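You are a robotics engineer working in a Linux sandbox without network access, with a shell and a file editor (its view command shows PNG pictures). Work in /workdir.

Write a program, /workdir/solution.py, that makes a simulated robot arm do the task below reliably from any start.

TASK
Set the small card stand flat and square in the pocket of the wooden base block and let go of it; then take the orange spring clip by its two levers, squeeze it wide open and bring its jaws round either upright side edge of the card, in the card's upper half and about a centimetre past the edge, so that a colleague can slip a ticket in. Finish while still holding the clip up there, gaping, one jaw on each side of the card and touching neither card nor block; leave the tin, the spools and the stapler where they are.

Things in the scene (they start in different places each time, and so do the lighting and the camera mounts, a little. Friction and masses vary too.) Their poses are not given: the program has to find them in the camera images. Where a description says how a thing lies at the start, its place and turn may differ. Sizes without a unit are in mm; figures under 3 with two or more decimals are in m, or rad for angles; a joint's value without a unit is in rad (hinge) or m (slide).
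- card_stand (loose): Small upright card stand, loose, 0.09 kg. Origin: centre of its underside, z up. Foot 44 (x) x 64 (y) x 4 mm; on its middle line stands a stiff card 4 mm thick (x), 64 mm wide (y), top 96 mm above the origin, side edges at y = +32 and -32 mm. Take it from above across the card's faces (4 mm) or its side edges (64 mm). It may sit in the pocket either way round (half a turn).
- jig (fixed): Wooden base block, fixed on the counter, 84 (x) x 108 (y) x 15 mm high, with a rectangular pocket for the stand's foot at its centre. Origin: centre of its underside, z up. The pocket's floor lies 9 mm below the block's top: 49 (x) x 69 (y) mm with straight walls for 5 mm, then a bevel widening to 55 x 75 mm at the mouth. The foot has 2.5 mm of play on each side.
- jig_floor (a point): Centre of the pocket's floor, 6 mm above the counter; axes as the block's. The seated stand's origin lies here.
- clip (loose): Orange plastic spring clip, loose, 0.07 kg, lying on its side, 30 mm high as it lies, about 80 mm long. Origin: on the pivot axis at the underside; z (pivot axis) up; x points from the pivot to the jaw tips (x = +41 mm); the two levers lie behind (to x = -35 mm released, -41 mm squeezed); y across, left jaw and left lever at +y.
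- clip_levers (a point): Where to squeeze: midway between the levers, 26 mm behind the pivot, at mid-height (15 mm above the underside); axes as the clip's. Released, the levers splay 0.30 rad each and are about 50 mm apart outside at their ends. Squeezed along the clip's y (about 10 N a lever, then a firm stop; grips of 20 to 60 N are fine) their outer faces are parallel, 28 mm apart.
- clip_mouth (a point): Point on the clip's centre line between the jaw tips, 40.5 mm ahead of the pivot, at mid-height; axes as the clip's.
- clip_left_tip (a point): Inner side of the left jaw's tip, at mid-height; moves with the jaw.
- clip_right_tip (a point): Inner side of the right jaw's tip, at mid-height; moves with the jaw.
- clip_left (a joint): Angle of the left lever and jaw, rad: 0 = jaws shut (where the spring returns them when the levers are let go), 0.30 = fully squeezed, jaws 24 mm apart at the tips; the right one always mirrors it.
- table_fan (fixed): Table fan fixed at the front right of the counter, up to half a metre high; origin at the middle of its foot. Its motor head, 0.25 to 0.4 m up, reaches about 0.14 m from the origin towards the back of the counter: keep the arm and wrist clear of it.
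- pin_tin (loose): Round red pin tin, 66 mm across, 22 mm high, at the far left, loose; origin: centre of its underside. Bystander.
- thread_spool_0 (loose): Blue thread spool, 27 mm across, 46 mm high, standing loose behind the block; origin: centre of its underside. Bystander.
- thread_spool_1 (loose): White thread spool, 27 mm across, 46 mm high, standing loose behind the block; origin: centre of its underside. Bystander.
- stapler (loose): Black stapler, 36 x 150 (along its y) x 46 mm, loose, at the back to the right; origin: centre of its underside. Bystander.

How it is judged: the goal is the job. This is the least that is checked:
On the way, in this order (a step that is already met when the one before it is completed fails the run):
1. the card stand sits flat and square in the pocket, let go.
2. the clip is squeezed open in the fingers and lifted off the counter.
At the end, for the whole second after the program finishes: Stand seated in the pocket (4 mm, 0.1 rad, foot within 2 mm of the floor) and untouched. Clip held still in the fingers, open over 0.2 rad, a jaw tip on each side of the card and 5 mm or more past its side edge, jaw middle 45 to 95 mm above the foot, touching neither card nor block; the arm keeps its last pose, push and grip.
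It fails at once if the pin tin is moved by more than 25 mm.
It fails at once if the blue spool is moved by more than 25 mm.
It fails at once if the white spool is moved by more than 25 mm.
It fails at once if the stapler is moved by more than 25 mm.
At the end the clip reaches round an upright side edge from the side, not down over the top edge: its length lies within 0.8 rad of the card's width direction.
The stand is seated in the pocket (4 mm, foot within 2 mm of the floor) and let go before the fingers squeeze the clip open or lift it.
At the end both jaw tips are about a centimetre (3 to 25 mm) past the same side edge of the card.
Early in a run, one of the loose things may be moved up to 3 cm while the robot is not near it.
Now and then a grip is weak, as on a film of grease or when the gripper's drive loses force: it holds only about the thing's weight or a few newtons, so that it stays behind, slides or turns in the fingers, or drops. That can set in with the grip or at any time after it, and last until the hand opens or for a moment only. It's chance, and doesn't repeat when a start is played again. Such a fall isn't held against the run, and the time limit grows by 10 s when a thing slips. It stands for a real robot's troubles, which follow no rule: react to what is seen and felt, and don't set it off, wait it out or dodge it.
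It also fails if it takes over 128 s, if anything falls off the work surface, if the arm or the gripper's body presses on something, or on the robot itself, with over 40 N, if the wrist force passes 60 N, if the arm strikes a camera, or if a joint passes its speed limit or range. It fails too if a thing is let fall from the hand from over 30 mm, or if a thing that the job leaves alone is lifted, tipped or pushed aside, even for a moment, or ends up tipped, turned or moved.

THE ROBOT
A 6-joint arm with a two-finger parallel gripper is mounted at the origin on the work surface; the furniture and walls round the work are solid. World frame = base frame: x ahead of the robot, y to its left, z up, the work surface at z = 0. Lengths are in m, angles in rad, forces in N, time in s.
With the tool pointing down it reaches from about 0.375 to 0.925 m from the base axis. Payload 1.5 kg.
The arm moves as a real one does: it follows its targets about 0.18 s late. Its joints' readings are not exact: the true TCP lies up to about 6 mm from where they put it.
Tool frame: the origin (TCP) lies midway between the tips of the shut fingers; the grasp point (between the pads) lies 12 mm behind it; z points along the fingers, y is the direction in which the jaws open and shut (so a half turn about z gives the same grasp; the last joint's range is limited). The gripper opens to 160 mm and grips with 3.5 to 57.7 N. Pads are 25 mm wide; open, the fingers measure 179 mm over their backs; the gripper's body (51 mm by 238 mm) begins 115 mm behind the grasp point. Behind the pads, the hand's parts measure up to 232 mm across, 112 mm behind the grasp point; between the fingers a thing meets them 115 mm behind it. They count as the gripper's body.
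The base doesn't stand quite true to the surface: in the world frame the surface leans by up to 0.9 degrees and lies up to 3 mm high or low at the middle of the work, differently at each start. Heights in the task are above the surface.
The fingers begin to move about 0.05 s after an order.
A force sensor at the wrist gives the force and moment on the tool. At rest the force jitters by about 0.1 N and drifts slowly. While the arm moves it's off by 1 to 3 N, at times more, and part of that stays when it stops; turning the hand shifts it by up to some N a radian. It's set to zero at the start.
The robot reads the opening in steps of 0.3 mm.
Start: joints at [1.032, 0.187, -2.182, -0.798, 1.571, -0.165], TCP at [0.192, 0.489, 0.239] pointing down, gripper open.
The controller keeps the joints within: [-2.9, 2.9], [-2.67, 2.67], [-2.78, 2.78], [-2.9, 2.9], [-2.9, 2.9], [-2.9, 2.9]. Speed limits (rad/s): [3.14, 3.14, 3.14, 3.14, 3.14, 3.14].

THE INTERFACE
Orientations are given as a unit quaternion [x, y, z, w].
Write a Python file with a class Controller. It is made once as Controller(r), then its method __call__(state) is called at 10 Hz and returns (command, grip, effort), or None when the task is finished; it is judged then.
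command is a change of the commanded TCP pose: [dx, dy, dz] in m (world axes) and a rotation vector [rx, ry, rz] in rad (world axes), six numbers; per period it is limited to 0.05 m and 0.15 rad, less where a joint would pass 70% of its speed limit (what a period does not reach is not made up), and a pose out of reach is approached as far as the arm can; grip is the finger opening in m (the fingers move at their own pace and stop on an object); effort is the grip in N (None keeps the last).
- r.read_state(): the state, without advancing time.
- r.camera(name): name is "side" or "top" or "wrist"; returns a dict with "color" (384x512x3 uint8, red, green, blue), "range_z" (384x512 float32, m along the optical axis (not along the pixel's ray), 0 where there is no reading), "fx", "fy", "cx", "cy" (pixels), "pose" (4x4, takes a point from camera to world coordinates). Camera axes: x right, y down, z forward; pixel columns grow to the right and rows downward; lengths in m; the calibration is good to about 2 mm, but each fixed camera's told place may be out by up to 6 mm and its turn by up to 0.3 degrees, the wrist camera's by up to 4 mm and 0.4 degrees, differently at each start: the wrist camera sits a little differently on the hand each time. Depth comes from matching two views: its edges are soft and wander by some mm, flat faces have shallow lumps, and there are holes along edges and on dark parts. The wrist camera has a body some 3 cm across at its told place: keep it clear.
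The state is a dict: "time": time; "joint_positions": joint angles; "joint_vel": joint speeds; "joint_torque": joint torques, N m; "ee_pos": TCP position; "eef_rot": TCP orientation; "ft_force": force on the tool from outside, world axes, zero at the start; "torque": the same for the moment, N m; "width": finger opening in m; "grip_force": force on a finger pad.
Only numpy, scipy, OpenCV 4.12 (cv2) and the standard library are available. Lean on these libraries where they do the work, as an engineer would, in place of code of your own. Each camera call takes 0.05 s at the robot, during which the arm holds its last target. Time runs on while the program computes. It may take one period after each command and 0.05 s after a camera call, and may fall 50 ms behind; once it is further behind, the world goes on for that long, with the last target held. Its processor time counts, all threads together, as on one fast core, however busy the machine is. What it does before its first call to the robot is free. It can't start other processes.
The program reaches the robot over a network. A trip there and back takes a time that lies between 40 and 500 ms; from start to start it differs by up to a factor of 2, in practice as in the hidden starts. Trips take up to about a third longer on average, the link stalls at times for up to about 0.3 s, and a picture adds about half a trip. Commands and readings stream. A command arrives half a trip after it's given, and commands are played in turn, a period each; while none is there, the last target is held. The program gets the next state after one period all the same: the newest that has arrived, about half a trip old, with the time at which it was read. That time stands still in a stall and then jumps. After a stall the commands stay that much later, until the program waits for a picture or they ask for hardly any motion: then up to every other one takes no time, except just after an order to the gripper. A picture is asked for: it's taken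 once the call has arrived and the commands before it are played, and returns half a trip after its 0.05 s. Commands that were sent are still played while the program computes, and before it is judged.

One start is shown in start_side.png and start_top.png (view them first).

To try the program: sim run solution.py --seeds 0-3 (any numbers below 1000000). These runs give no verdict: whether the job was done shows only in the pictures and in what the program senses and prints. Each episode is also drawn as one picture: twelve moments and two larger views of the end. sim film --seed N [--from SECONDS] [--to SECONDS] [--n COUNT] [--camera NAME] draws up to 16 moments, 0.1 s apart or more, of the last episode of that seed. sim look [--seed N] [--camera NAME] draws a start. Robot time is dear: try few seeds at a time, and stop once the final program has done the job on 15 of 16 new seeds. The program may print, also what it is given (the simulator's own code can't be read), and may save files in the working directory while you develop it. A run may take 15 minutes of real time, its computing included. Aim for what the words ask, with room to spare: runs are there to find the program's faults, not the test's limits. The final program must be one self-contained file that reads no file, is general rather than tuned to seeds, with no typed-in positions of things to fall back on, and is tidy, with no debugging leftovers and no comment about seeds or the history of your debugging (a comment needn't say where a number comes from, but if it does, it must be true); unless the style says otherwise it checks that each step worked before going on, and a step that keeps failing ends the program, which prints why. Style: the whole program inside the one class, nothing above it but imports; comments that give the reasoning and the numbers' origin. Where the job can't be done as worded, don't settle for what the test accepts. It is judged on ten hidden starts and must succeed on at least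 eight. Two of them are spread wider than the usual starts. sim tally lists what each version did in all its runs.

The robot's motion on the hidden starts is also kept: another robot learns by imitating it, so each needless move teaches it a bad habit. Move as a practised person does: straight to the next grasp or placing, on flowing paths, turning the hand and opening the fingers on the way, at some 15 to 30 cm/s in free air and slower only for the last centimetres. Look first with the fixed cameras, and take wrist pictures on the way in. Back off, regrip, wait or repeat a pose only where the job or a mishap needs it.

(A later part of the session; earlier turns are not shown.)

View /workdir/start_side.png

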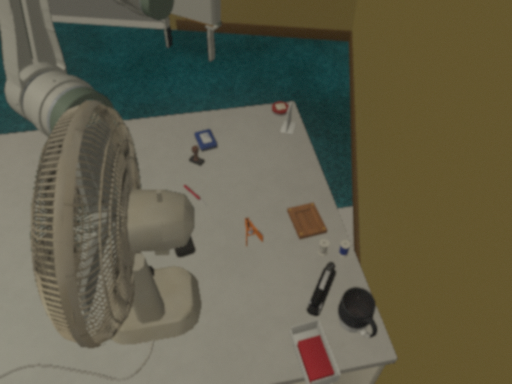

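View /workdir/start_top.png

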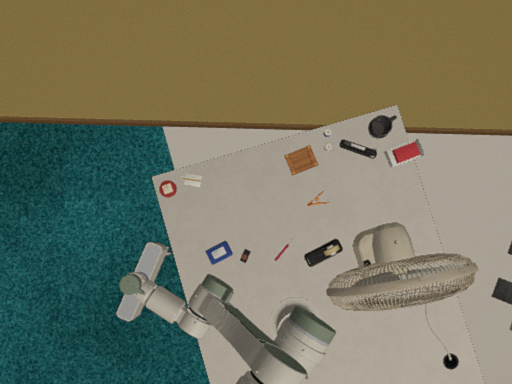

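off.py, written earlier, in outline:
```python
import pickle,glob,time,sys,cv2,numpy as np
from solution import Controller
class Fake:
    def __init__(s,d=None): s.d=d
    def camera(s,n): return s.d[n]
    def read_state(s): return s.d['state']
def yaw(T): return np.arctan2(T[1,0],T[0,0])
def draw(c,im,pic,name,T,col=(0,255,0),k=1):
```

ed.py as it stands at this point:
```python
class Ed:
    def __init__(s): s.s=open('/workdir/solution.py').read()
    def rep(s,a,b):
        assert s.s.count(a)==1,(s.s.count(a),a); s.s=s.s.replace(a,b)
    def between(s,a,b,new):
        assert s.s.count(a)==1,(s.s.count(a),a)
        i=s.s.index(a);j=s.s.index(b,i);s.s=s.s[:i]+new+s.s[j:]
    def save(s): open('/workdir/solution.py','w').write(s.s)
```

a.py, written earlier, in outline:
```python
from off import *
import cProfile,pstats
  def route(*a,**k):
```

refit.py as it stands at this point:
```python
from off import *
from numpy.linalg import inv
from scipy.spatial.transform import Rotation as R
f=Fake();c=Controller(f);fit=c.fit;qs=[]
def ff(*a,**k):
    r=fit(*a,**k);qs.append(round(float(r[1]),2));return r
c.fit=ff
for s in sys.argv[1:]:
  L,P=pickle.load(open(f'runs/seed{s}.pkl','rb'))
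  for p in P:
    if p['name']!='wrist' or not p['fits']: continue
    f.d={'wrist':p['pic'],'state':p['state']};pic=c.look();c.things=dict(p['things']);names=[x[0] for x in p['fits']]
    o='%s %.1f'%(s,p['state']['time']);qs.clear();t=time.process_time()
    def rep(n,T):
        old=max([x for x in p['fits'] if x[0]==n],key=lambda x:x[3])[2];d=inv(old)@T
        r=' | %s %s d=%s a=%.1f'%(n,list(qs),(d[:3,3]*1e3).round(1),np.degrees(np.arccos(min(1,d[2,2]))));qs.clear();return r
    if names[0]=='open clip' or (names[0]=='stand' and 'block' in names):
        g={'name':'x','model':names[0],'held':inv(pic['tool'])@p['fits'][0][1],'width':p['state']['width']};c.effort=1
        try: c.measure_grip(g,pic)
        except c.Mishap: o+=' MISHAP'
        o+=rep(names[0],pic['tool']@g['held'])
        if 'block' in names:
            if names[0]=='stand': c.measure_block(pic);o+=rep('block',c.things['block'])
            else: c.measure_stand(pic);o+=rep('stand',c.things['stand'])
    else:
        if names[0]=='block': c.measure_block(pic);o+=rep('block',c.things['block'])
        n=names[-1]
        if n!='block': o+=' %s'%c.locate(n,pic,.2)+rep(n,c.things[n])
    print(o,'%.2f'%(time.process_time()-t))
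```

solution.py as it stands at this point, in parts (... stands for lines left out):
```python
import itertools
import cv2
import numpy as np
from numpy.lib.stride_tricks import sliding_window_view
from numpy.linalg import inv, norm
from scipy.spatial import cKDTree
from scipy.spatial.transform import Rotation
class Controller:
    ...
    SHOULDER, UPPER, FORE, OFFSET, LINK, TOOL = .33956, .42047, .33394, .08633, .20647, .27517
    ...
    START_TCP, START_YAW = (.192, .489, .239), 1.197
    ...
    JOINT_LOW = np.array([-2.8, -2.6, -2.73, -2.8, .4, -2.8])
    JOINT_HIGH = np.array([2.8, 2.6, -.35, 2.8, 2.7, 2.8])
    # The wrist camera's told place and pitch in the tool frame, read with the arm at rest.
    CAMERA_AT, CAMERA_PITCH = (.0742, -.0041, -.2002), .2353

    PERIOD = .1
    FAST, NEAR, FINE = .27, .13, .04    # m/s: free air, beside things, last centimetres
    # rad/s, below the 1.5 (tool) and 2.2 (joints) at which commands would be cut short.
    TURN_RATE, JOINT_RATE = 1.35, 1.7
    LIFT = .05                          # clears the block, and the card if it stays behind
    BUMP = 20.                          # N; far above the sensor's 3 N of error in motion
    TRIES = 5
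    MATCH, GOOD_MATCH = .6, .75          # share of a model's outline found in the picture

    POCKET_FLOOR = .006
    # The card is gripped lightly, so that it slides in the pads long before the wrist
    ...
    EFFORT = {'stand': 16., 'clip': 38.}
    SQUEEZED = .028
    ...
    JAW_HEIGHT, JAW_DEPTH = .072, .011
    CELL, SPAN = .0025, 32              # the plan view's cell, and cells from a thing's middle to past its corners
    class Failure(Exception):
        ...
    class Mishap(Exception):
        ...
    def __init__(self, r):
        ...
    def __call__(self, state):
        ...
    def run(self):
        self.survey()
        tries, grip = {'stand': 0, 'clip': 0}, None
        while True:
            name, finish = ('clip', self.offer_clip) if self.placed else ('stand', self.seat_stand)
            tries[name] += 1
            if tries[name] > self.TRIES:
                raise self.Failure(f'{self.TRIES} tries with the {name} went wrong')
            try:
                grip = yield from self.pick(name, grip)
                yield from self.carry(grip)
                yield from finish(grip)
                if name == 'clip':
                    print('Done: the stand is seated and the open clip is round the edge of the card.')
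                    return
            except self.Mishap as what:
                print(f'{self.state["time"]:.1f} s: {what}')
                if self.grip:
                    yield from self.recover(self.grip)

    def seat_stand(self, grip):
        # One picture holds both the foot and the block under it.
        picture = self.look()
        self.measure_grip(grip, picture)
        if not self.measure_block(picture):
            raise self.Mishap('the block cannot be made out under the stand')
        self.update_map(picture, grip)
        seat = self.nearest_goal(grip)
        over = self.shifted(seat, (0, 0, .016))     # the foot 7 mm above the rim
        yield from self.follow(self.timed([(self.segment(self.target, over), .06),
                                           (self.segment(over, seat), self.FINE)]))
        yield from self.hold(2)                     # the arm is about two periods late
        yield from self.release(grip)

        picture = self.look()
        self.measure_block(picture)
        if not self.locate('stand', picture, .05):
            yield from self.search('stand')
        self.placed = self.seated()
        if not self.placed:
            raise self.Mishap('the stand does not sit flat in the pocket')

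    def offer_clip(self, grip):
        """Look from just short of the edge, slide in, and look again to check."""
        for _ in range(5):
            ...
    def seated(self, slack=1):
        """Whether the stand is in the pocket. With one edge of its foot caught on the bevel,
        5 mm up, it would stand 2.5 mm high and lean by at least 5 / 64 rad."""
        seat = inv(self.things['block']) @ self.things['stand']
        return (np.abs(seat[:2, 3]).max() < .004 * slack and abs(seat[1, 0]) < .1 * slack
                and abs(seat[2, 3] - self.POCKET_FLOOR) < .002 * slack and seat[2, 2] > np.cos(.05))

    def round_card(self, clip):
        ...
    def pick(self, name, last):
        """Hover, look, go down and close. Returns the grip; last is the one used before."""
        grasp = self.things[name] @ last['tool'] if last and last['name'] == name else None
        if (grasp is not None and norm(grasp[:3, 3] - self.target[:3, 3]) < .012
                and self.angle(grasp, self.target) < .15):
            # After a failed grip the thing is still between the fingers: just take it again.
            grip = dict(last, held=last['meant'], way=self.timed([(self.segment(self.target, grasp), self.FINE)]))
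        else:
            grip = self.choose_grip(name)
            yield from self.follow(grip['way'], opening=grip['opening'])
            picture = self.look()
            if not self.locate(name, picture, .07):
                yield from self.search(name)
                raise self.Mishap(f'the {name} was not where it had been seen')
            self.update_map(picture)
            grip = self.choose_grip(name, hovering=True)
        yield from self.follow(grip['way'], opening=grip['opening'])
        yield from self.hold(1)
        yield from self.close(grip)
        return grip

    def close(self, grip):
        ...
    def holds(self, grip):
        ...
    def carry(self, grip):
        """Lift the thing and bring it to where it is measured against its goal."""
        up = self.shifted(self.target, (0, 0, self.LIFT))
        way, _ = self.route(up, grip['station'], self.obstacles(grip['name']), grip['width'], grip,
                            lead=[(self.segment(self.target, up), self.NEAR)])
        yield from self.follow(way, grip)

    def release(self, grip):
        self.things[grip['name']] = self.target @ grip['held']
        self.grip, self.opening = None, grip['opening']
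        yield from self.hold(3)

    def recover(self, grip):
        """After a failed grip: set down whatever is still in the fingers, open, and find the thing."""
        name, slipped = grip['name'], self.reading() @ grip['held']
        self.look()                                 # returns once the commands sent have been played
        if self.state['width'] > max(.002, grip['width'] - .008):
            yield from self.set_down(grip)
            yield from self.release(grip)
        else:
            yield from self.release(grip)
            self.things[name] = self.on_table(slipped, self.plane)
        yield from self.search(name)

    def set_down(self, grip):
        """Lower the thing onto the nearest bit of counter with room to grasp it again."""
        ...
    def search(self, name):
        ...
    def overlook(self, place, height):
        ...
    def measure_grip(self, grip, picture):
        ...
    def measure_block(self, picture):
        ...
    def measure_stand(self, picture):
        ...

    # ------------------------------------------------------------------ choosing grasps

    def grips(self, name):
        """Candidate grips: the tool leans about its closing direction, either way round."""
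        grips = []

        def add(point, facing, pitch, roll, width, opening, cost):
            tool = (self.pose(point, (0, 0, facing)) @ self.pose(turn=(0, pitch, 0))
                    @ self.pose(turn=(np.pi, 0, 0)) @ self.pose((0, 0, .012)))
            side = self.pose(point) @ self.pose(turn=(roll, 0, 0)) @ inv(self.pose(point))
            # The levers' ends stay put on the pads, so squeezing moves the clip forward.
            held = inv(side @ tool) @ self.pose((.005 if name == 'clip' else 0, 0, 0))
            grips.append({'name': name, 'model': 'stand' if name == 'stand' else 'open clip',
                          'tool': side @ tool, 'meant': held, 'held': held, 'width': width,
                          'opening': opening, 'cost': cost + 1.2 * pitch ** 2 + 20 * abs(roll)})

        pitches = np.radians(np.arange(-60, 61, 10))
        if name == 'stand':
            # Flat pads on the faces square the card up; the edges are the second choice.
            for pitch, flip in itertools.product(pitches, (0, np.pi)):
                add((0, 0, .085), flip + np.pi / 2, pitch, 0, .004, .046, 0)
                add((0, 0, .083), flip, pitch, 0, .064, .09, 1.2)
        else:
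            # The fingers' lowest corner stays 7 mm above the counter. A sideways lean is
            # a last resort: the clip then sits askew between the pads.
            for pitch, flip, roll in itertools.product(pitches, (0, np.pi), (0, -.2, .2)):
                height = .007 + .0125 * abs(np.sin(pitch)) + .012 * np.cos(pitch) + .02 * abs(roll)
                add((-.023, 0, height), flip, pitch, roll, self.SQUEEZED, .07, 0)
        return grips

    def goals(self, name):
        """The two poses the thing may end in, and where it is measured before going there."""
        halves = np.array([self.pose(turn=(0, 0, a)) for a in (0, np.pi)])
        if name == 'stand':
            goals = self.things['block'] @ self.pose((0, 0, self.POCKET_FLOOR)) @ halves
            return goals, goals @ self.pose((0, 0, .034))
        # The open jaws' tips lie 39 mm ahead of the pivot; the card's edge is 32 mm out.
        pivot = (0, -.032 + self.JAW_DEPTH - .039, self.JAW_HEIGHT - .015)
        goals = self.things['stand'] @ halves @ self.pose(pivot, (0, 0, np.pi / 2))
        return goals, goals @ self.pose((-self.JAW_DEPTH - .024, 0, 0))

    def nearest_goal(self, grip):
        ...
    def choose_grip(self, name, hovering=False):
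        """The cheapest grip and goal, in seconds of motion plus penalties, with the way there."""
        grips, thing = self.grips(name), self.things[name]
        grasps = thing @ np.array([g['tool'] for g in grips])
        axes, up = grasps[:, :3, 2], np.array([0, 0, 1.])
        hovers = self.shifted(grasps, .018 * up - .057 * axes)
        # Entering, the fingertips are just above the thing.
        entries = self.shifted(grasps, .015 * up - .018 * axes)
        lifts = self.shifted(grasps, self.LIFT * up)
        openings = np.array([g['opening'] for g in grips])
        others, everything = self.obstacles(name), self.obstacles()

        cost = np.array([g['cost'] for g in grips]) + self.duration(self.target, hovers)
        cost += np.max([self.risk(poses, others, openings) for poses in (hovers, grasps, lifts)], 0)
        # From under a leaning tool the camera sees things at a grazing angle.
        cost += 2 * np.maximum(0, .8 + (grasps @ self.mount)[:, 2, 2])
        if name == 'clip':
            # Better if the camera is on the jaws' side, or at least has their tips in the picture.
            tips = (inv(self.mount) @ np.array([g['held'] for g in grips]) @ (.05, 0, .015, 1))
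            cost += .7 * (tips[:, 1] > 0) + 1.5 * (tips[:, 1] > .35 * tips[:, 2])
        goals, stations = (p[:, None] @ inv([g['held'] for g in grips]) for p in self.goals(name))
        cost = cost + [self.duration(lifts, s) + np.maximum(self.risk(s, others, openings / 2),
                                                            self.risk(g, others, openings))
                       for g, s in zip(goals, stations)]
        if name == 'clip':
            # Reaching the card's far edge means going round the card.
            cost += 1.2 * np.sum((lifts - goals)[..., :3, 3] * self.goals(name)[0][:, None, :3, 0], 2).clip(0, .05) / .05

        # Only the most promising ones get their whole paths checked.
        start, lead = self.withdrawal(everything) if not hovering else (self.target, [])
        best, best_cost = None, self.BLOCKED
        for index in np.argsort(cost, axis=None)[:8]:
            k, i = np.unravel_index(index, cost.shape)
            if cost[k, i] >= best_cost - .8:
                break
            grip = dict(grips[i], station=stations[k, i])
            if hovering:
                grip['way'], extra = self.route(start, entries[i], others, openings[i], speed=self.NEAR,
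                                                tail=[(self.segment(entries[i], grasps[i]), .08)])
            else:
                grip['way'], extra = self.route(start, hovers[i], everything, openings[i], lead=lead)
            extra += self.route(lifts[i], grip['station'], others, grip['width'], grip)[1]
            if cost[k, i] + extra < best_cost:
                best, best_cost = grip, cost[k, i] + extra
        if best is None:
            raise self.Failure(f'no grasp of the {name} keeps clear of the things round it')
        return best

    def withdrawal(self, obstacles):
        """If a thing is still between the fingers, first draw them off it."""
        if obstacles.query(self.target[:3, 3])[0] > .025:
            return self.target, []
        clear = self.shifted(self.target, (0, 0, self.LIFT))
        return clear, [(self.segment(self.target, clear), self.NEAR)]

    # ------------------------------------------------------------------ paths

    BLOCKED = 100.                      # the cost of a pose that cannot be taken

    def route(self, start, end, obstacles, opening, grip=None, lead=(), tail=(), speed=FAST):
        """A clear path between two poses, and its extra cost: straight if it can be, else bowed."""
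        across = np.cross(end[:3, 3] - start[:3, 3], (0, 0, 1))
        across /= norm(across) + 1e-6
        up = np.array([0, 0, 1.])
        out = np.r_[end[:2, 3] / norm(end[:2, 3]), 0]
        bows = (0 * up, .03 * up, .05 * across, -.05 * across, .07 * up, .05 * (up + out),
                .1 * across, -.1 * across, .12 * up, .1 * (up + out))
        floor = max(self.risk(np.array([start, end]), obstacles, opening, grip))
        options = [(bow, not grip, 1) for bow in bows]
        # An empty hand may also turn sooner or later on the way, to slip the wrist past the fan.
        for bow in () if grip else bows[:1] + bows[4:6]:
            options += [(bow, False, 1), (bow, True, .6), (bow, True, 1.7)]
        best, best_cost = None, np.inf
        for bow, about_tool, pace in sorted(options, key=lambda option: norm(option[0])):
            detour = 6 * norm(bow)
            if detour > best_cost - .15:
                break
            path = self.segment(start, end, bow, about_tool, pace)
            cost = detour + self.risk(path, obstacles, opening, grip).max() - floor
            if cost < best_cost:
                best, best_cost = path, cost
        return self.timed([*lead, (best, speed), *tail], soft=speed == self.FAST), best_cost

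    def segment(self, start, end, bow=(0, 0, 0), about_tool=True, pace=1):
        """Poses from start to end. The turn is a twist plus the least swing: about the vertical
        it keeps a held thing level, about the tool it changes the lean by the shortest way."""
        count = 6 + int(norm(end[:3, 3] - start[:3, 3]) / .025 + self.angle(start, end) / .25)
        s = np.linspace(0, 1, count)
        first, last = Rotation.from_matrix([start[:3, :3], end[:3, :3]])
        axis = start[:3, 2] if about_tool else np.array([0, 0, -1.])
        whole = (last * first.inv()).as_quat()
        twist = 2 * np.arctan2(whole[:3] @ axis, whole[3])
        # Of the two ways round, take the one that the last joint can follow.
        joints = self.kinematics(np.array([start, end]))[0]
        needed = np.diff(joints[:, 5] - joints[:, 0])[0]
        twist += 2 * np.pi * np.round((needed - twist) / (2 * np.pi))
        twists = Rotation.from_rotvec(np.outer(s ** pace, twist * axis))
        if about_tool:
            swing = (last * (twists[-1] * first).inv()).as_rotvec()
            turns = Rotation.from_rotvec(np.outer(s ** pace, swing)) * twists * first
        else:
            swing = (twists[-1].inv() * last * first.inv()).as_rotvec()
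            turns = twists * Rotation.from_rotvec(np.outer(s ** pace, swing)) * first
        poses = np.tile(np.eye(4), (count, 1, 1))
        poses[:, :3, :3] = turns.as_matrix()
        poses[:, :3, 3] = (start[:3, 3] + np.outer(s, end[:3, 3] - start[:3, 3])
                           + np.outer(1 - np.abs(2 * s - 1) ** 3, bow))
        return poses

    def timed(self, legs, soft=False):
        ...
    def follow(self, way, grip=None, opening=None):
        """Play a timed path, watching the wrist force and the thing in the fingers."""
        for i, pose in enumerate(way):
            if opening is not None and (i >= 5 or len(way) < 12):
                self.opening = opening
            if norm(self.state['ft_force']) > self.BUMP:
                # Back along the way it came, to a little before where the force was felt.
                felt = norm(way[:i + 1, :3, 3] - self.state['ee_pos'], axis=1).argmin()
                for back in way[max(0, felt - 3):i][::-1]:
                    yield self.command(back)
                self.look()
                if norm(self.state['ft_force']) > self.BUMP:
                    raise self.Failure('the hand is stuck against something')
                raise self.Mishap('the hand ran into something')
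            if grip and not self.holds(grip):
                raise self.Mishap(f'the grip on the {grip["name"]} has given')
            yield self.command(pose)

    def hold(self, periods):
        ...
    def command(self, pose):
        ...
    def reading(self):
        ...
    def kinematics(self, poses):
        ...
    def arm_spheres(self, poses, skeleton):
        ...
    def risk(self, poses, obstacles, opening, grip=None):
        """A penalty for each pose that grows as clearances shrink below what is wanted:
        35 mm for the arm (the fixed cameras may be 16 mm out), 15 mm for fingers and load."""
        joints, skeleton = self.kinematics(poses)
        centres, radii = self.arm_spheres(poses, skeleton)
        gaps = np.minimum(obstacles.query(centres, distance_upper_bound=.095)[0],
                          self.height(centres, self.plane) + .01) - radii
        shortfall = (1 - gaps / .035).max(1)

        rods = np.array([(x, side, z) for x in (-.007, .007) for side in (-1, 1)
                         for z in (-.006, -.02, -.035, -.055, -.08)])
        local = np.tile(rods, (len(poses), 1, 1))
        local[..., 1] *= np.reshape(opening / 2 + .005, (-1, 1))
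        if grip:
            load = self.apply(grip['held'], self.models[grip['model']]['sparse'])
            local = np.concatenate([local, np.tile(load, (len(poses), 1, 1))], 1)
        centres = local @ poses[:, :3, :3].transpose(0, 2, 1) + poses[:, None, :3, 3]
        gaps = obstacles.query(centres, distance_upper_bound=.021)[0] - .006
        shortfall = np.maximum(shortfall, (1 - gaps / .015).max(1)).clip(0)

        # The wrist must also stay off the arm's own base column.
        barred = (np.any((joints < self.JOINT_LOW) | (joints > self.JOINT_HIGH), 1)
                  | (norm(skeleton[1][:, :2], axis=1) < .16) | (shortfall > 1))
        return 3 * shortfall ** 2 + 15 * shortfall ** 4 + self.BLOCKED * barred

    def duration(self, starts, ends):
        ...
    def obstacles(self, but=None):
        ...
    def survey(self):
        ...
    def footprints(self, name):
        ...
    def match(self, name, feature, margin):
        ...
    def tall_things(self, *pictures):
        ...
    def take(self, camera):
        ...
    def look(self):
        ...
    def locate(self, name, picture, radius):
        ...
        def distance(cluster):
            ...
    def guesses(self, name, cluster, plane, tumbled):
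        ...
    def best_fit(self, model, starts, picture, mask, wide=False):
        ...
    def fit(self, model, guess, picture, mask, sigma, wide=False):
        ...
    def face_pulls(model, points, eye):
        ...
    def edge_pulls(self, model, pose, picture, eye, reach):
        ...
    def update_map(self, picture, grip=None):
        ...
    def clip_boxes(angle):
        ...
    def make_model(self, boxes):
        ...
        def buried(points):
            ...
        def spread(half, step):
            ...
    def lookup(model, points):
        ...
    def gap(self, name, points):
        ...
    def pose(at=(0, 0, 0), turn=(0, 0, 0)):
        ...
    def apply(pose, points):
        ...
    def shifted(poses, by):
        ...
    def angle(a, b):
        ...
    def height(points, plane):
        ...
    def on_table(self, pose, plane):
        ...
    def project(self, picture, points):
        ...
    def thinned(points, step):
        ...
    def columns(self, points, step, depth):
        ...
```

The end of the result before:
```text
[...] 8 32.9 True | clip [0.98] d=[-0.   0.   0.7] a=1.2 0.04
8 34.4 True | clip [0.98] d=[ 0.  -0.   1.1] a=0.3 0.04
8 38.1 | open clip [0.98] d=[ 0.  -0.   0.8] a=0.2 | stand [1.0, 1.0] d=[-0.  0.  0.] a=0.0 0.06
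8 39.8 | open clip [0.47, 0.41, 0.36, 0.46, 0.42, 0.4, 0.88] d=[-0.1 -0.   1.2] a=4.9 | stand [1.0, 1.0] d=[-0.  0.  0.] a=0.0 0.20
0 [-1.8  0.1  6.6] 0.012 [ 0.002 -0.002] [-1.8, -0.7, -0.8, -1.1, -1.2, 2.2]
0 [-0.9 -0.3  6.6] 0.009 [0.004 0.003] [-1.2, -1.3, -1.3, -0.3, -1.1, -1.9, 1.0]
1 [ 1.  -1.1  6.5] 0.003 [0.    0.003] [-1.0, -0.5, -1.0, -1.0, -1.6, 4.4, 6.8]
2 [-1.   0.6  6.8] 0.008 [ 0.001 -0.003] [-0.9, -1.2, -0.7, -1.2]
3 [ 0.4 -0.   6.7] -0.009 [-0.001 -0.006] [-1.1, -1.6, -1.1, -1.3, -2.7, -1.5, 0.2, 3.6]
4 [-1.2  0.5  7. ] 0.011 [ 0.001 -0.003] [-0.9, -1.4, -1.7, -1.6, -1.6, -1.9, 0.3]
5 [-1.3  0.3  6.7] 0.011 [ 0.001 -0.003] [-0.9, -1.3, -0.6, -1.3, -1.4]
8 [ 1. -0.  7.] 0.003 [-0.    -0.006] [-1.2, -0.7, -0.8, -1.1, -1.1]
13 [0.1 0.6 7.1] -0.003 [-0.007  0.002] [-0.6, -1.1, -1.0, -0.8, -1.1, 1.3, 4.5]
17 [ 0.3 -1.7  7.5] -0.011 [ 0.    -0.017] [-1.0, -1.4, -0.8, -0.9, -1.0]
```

```bash
cd /workdir; cat > zoom2.py <<'E'
from off import *
from numpy.linalg import inv
f=Fake();c=Controller(f);ims=[];ims2=[]
for a in sys.argv[1:]:
  s,t=a.split(':');n='open clip'
  L,P=pickle.load(open(f'runs/seed{s}.pkl','rb'))
  p=min(P,key=lambda p:abs(p['state']['time']-float(t)));f.d={'wrist':p['pic'],'state':p['state']};pic=c.look()
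  G=[x for x in p['fits'] if x[0]==n][0][1];mask=pic['valid']&(pic['height']>.018)&pic['warm'];T,q=c.fit(c.models[n],G,pic,mask,[.01]*3+[.02]*3)
  print(a,q,(inv(G)@T)[:3,3]*1e3,inv(pic['tool'])@T[:,3])
  m=c.models[n];px=c.project(pic,c.apply(T,m['edges'][0]))[0];ctr=c.project(pic,c.apply(T,m['surface'].mean(0)))[0].astype(int)
  k=4;u0,v0=np.clip(ctr-(62,110),0,(512-124,384-220));sl=np.s_[v0:v0+220,u0:u0+124]
  im=cv2.resize(cv2.convertScaleAbs(pic['color'][sl][...,::-1].copy(),alpha=1.5),None,fx=k,fy=k,interpolation=cv2.INTER_CUBIC)
  for (u,v) in px: cv2.circle(im,(int((u-u0+.5)*k),int((v-v0+.5)*k)),1,(0,255,0),-1)
  g=c.lookup(m,c.apply(inv(T),pic['points']))[0]
  h=cv2.applyColorMap(np.clip(g/.012*255,0,255).astype('u1'),cv2.COLORMAP_TURBO);h[~mask]=100;h[pic['hand']]=0
  ims.append(im);ims2.append(cv2.resize(h[sl],None,fx=k,fy=k,interpolation=0))
cv2.imwrite('pics/m.png',np.vstack([np.hstack(ims),np.hstack(ims2)]))
E
python3 zoom2.py 17:37.7 5:34.9 5:48 13:33.9
```

View /workdir/pics/m.png

```text
17:37.7 0.9693251533742331 [-0.002  0.065  0.087] [ 0.032 -0.     0.005  1.   ]
5:34.9 0.9197530864197531 [-0.049  0.441 -0.082] [-0.012  0.     0.023  1.   ]
5:48 0.8855421686746988 [-0.15   1.11   0.497] [-0.013  0.001  0.022  1.   ]
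13:33.9 0.8588235294117647 [ 2.289  1.332 -1.397] [-0.014  0.001  0.025  1.   ]
```

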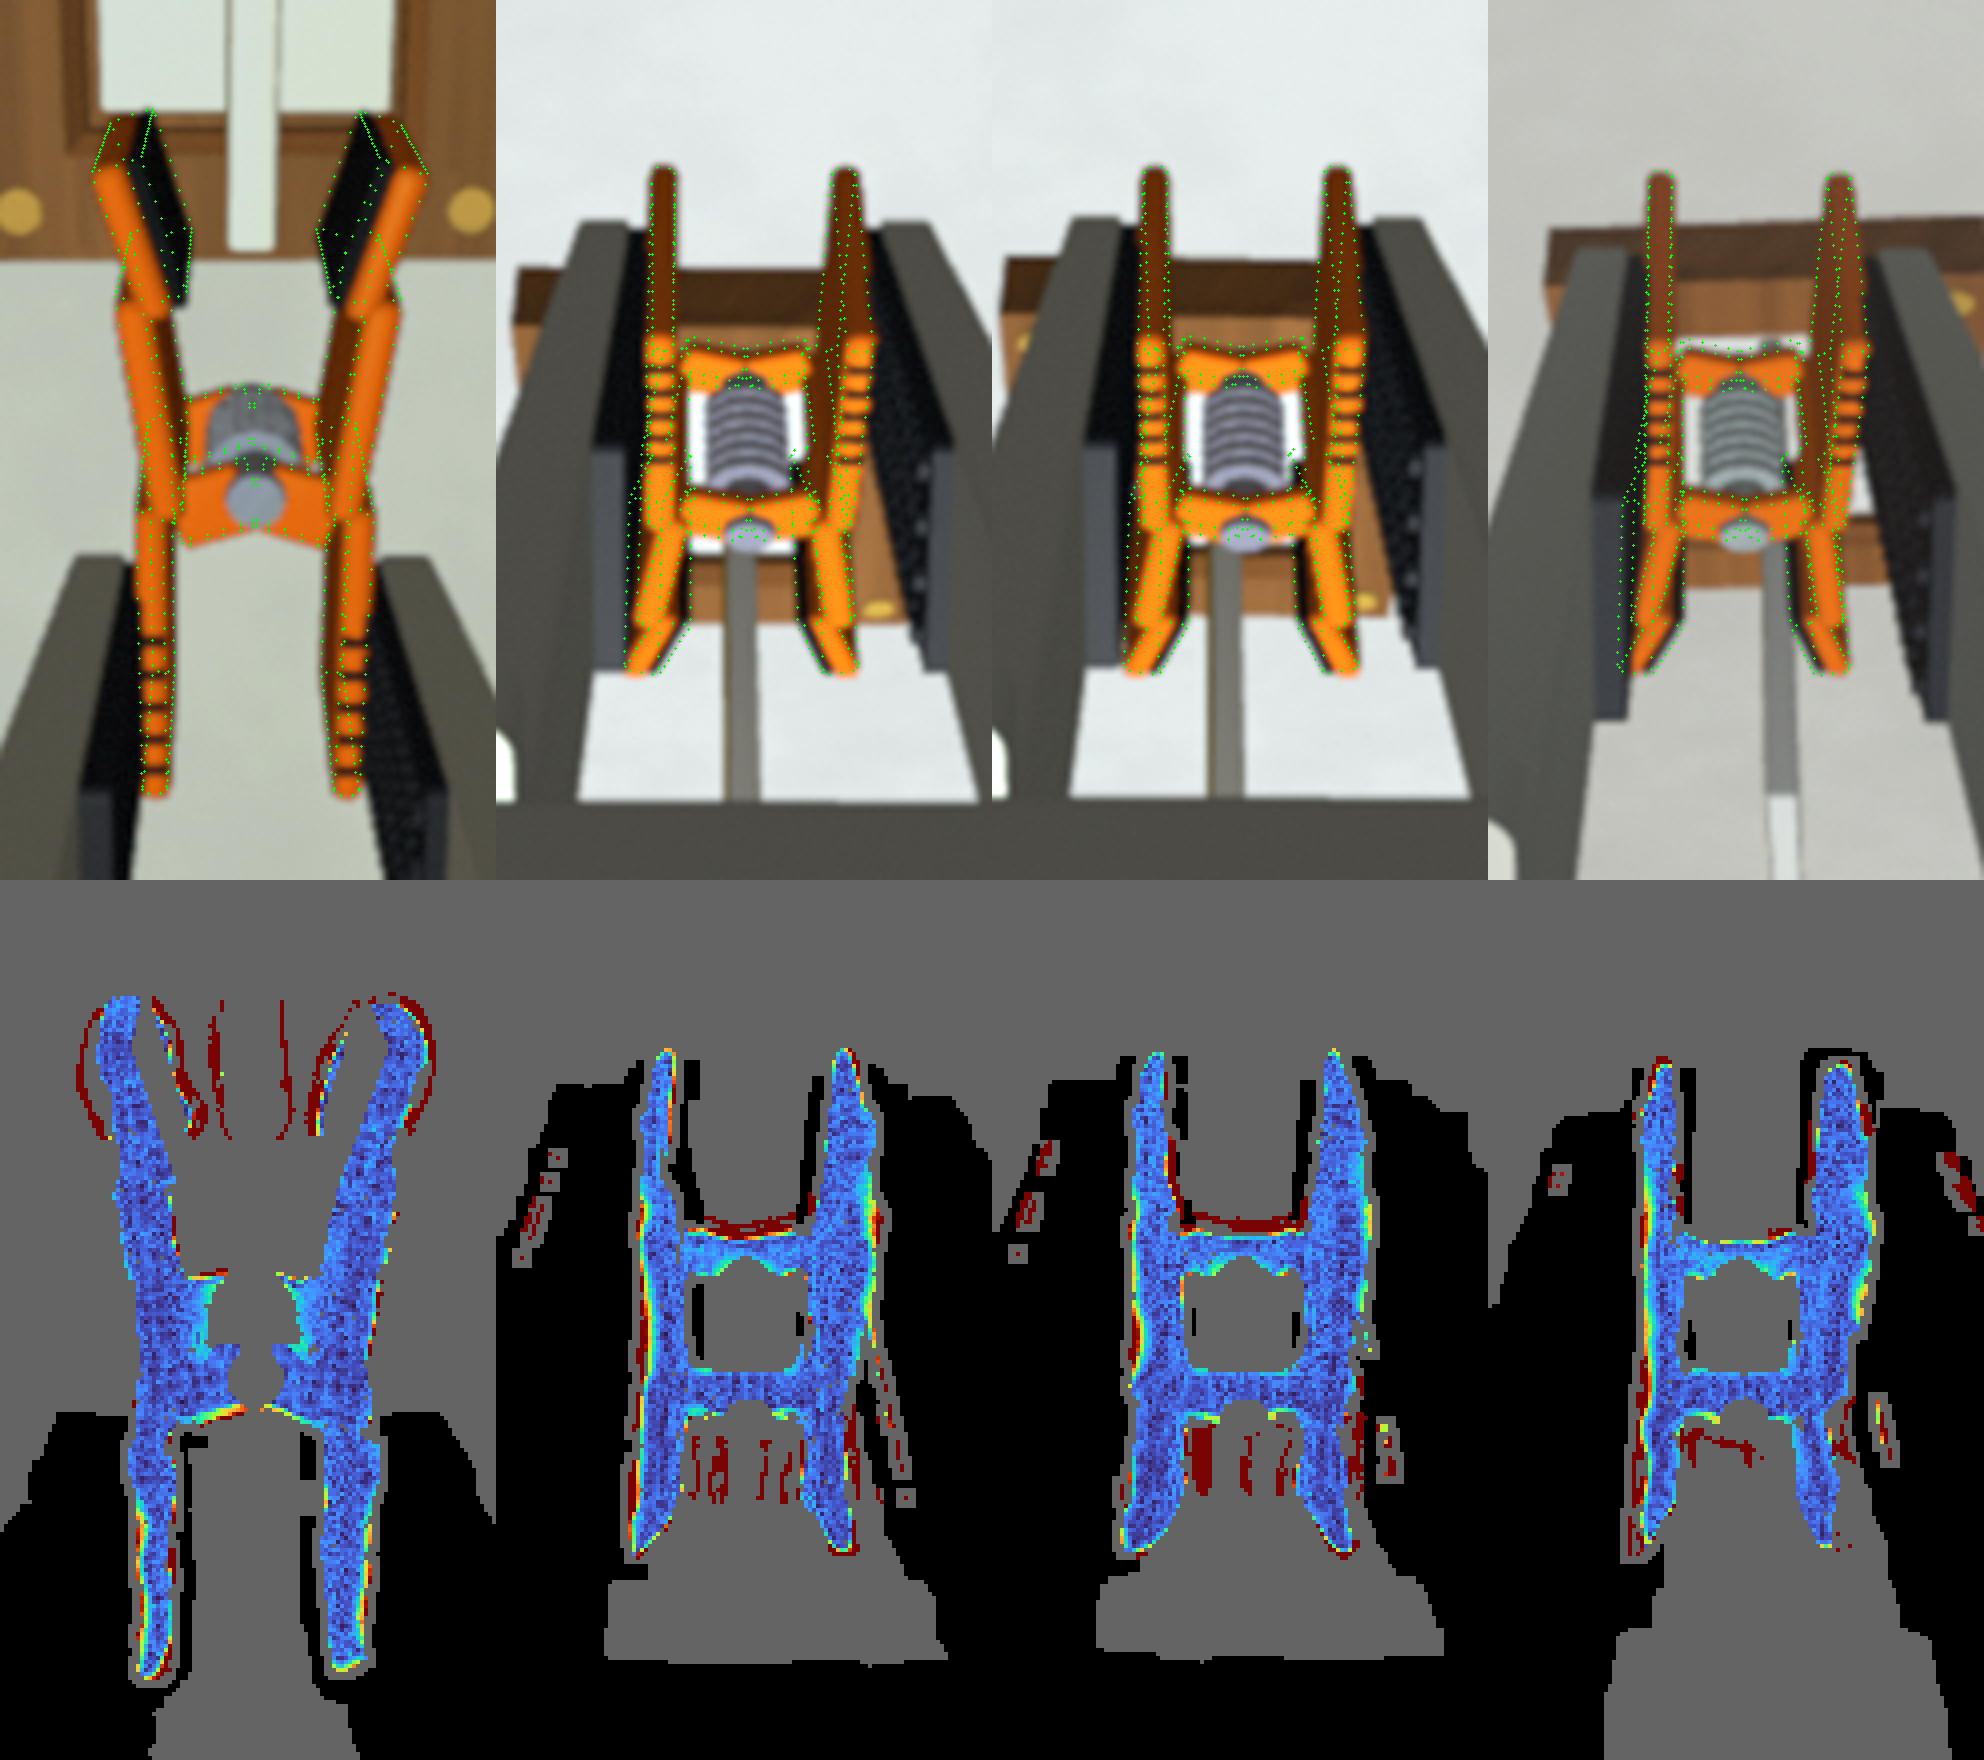

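```bash
cd /workdir; sed -i "s/g={'name':'x'/g={'name':names[0].split()[-1]/" refit.py; python3 - <<'E'
from ed import Ed
e=Ed()
e.between("        tries, grip = {","    def seat_stand",'''        tries, grip = {'stand': 0, 'clip': 0}, None
        name = 'stand'
        while tries[name] < self.TRIES:
            try:
                if self.grip:
                    yield from self.recover(self.grip)
                name = 'clip' if self.placed else 'stand'
                grip = yield from self.pick(name, grip)
                yield from self.carry(grip)
                if name == 'stand':
                    yield from self.seat_stand(grip)
                else:
                    yield from self.offer_clip(grip)
                    print('Done: the stand is seated and the open clip is round the edge of the card.')
                    return
            except self.Mishap as what:
                print(f'{self.state["time"]:.1f} s: {what}')
                tries[name] += 1
        raise self.Failure(f'{self.TRIES} tries with the {name} went wrong')

''')
e.rep("    TRIES = 5\n","    TRIES = 6\n")
e.rep("< .002 * slack and","< .0023 * slack and")
e.rep("    LIFT = .05                          # clears the block, and the card if it stays behind","    LIFT = .055                         # clears spools and stapler, and a thing that stays behind")
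e.between('''        up = self.shifted(self.target, (0, 0, self.LIFT))
        way, _''',"    def release",'''        yield from self.follow(self.carrying(self.target, grip, self.obstacles(grip['name']))[0], grip)

    def carrying(self, grasp, grip, obstacles):
        """The way from a grasp to the measuring station, and its extra cost: straight up,
        across at the lifted height, and for the stand down again only over the block."""
        up, station = self.shifted(grasp, (0, 0, self.LIFT)), grip['station']
        over = self.shifted(station, (0, 0, .015 if grip['name'] == 'stand' else 0))
        return self.route(up, over, obstacles, grip['width'], grip, lead=[(self.segment(grasp, up), self.NEAR)],
                          tail=[(self.segment(over, station), self.NEAR)])

''')
e.rep("extra += self.route(lifts[i], grip['station'], others, grip['width'], grip)[1]","extra += self.carrying(grasps[i], grip, others)[1]")
e.rep('''        yield from self.search(name)

    def set_down''','''        yield from self.search(name)
        if name == 'stand':             # it may have dropped right into the pocket
            self.placed = self.seated()

    def set_down''')
e.rep('''            picture = self.look()
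            if self.locate(name, picture, .25):
                self.update_map(picture)
''','''            picture = self.look()
            if norm(self.things[name][:2, 3] - self.things['block'][:2, 3]) < .12:
                self.measure_block(picture)
            if self.locate(name, picture, .25):
                self.update_map(picture)
''')
e.between("    def withdrawal","    # ------------------------------------------------------------------ paths",'''    def withdrawal(self, obstacles):
        """Where travel starts, and the leg that first draws the fingers up from beside a thing."""
        tcp, points = self.target[:3, 3], obstacles.data
        beside = (norm(points[:, :2] - tcp[:2], axis=1) < .04) & (points[:, 2] < .13)
        rise = points[beside, 2].max(initial=0) + .028 - tcp[2]
        if rise < .01:
            return self.target, []
        clear = self.shifted(self.target, (0, 0, rise))
        return clear, [(self.segment(self.target, clear), self.NEAR)]

''')
e.rep('''        floor = max(self.risk(np.array([start, end]), obstacles, opening, grip))
''','')
e.between("            path = self.segment(start, end, bow","    def segment",'''            way = self.timed([*lead, (self.segment(start, end, bow, about_tool, pace), speed), *tail],
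                             soft=speed == self.FAST)
            risks = self.risk(way, obstacles, opening, grip)
            # The ends are given; what counts is how much worse the way between them is.
            cost = detour + risks.max() - max(risks[0], risks[-1]) + .3 * risks.mean()
            if cost < best_cost:
                best, best_cost = way, cost
        return best, best_cost

''')
e.rep("if detour > best_cost - .15:","if detour > best_cost - .2:")
e.rep('''            if opening is not None and (i >= 5 or len(way) < 12):
                self.opening = opening
''','''            # The fingers change their opening only once they are away from where they began.
            if opening is not None and (norm(self.state['ee_pos'] - way[0, :3, 3]) > .03
                                        or opening > self.opening or i >= len(way) - 8):
                self.opening = opening
''')
e.rep('''        gaps = obstacles.query(centres, distance_upper_bound=.021)[0] - .006
        shortfall = np.maximum(shortfall, (1 - gaps / .015).max(1)).clip(0)
''','''        gaps = obstacles.query(centres, distance_upper_bound=.021)[0] - .006
        shortfall = np.maximum(shortfall, (1 - gaps / .015).max(1)).clip(0)
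        grounded = self.height(centres[:, :len(rods)], self.plane).min(1) < .009
''')
e.rep("| (shortfall > 1))","| (shortfall > 1) | grounded)")
e.between("        def add(point","            side = self.pose(point)",'''        def add(point, facing, pitch, roll, width, opening, cost, depth=.012):
            tool = (self.pose(point, (0, 0, facing)) @ self.pose(turn=(0, pitch, 0))
                    @ self.pose(turn=(np.pi, 0, 0)) @ self.pose((0, 0, depth)))
''')
e.rep('''        if name == 'stand':
            # Flat pads''','''        if name == 'stand' and self.things[name][2, 2] < .7:
            # Toppled, it is taken where it is highest off the counter and turned upright in the air.
            for pitch, flip in itertools.product(np.radians(np.arange(-80, 81, 10)), (0, np.pi)):
                add((0, 0, .028), flip, pitch, 0, .064, .09, 0, depth=.006)
                for aside in (-.016, .016):
                    add((0, aside, .06), flip + np.pi / 2, pitch, 0, .004, .046, 0)
        elif name == 'stand':
            # Flat pads''')
e.rep('''            # a last resort: the clip then sits askew between the pads.
''','''            # a last resort: the clip then sits askew between the pads. So is a shallower
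            # grip, for a clip that has come to lie tilted.
''')
e.rep('''                add((-.023, 0, height), flip, pitch, roll, self.SQUEEZED, .07, 0)
''','''                add((-.023, 0, height), flip, pitch, roll, self.SQUEEZED, .07, 0)
                if self.things[name][2, 2] < .99:
                    add((-.023, 0, height + .007), flip, pitch, roll, self.SQUEEZED, .064, 1)
''')
e.save()
E
cat > stress.py <<'E'
from off import *
f=Fake();c=Controller(f);T0=c.target;rng=np.random.default_rng(int(sys.argv[1]));res=[]
for fn in sorted(glob.glob('fix/*'))[int(sys.argv[1])::3]:
    f.d=pickle.load(open(fn,'rb'));c.things={};c.target=T0;c.survey();base=dict(c.things)
    for k in range(14):
        c.things=dict(base);name=('clip','stand','clip','clip','stand','clip','lying')[k%7]
        while True:
            p=np.array([rng.uniform(.41,.66),rng.uniform(-.3,-.08) if name!='lying' else rng.uniform(-.15,.35),0])
            T=c.on_table(c.pose(p,(0,0,rng.uniform(-np.pi,np.pi))),c.plane);n='stand' if name=='lying' else name
            if c.obstacles(n).query(T[:3,3]+(0,0,.012))[0]>(.065 if name!='lying' else .1): break
        if name=='lying': T=T@(c.pose((-.04,0,.0215),(0,1.78,0)) if rng.random()<.7 else c.pose((0,.04,.032),(np.pi/2,0,0)))
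        c.things[n]=T;c.target=T0
        if name=='clip':
            c.things['stand']=c.goals('stand')[0][0];c.target=c.things['stand']@c.pose((0,0,.085),(0,0,-np.pi/2 if c.things['stand'][0,0]>0 else np.pi/2))@c.pose(turn=(0,-.2,0))@c.pose(turn=(np.pi,0,0))
        t=time.process_time()
        try:
            g=c.choose_grip(n);dt=time.process_time()-t;ob=c.obstacles(n)
            r=max(c.risk(g['way'][6:],ob,g['opening']).max(),c.risk(c.carrying(T@g['tool'],g,ob)[0],ob,g['width'],g).max())
            print(name,p[:2].round(2),'%.1f'%yaw(T),desc(c,g,n),'risk %.1f cpu %.2f'%(r,dt))
        except c.Failure as e: print(name,p[:2].round(2),'%.1f'%yaw(T),'FAIL risk 999')
E
for i in 0 1 2; do OMP_NUM_THREADS=1 python3 stress.py $i > st$i.log & done; wait; cat st?.log > st.log; wc -l st.log; python3 - <<'E'
import re,numpy as np
L=open('st.log').read().splitlines()
for n in('clip','stand','lying'):
    r=np.array([float(re.search(r'risk (\S+)',l)[1]) for l in L if l.startswith(n)]);print(n,len(r),[(r>t).sum() for t in(.5,2,5,100)],'roll',sum(abs(float(m[1]))>.1 for l in L if l.startswith(n) for m in [re.search(r'roll (\S+)',l)] if m))
print(np.percentile([float(m[1]) for l in L for m in [re.search(r'cpu (\S+)',l)] if m],[50,90,100]))
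for l in L:
    if float(re.search(r'risk (\S+)',l)[1])>2: print(l)
E
```

```text
322 st.log
clip 184 [np.int64(71), np.int64(29), np.int64(10), np.int64(2)] roll 30
stand 92 [np.int64(1), np.int64(0), np.int64(0), np.int64(0)] roll 0
lying 46 [np.int64(19), np.int64(19), np.int64(16), np.int64(14)] roll 0
[0.17 0.28 1.17]
clip [ 0.43 -0.12] 1.8 w28 lean 15 az   53 roll 0.20 risk 3.5 cpu 0.21
lying [0.47 0.29] 0.4 FAIL risk 999
clip [ 0.45 -0.2 ] 1.9 w28 lean 50 az   97 roll 0.20 risk 3.4 cpu 0.14
lying [0.57 0.16] 0.4 FAIL risk 999
clip [ 0.42 -0.26] 2.8 w28 lean 51 az  -29 roll 0.20 risk 9.5 cpu 0.19
clip [ 0.45 -0.17] 0.2 w28 lean 51 az    4 roll -0.19 risk 3.2 cpu 0.14
lying [0.63 0.3 ] 0.3 w64 lean 42 az -163 roll 0.01 risk 2.7 cpu 0.14
lying [0.59 0.11] 2.9 FAIL risk 999
lying [ 0.44 -0.07] 2.2 w64 lean 31 az  -53 roll -0.00 risk 10.3 cpu 0.42
lying [0.6  0.09] -2.8 FAIL risk 999
clip [ 0.44 -0.24] 1.8 w28 lean 40 az  104 roll 0.00 risk 2.6 cpu 0.65
lying [0.58 0.21] -2.7 FAIL risk 999
clip [ 0.44 -0.28] 0.1 w28 lean 50 az    8 roll 0.00 risk 6.4 cpu 0.16
clip [ 0.46 -0.28] -1.0 w28 lean 51 az  -50 roll 0.20 risk 3.0 cpu 0.17
clip [ 0.43 -0.16] 2.2 w28 lean 61 az  -46 roll 0.21 risk 8.6 cpu 0.19
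lying [0.63 0.29] 3.0 FAIL risk 999
clip [ 0.44 -0.22] -0.5 w28 lean 61 az  -28 roll 0.01 risk 2.9 cpu 0.17
clip [ 0.5  -0.28] -1.9 w28 lean 50 az   73 roll 0.01 risk 2.8 cpu 0.81
clip [ 0.46 -0.21] -1.7 w28 lean 40 az   83 roll 0.01 risk 3.2 cpu 0.32
clip [ 0.58 -0.18] 2.4 w28 lean 20 az  141 roll -0.01 risk 2.1 cpu 0.14
lying [0.65 0.33] 0.0 w64 lean 42 az  178 roll -0.01 risk 4.8 cpu 0.17
clip [ 0.47 -0.29] 1.7 FAIL risk 999
clip [ 0.44 -0.18] 2.2 w28 lean 51 az  -43 roll 0.19 risk 3.1 cpu 0.22
lying [ 0.52 -0.15] -1.8 FAIL risk 999
clip [ 0.45 -0.26] -1.3 w28 lean 51 az   93 roll 0.21 risk 13.6 cpu 0.75
clip [ 0.44 -0.18] 1.9 w28 lean 51 az   98 roll 0.21 risk 2.5 cpu 0.65
clip [ 0.42 -0.12] -1.7 w28 lean 40 az   85 roll 0.01 risk 2.1 cpu 0.26
clip [ 0.46 -0.09] 1.9 w28 lean 40 az  108 roll 0.01 risk 4.2 cpu 0.55
clip [ 0.44 -0.14] -1.0 w28 lean 23 az  -31 roll 0.18 risk 15.2 cpu 0.26
clip [ 0.44 -0.2 ] 2.1 w28 lean 60 az  -58 roll -0.02 risk 3.2 cpu 0.25
lying [0.52 0.15] 0.6 FAIL risk 999
lying [0.53 0.19] -0.3 w64 lean 42 az  160 roll -0.02 risk 7.7 cpu 0.16
clip [ 0.43 -0.11] -1.2 w28 lean 11 az   23 roll 0.19 risk 12.4 cpu 0.21
lying [0.53 0.25] -2.1 FAIL risk 999
clip [ 0.48 -0.23] 2.0 w28 lean 40 az  113 roll 0.01 risk 5.4 cpu 1.05
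clip [ 0.46 -0.29] -1.4 w28 lean 51 az   89 roll 0.21 risk 2.8 cpu 0.28
clip [ 0.51 -0.26] -1.0 w28 lean 42 az  -42 roll 0.20 risk 2.2 cpu 0.18
lying [ 0.41 -0.08] 1.4 FAIL risk 999
lying [ 0.47 -0.07] 1.2 FAIL risk 999
clip [ 0.42 -0.24] -1.1 FAIL risk 999
clip [ 0.42 -0.23] 1.8 w28 lean 51 az   91 roll 0.20 risk 3.2 cpu 1.17
clip [ 0.42 -0.16] 2.4 w28 lean 60 az  -42 roll 0.01 risk 2.9 cpu 0.21
lying [0.62 0.18] 0.5 FAIL risk 999
clip [ 0.42 -0.14] 1.7 w28 lean 50 az   97 roll -0.01 risk 7.6 cpu 0.16
lying [0.63 0.24] -0.2 w64 lean 42 az  169 roll -0.01 risk 2.4 cpu 0.22
clip [ 0.49 -0.19] 1.8 w28 lean 20 az  101 roll 0.01 risk 2.7 cpu 0.33
lying [0.45 0.13] -3.0 FAIL risk 999
lying [0.56 0.26] 0.7 FAIL risk 999
```

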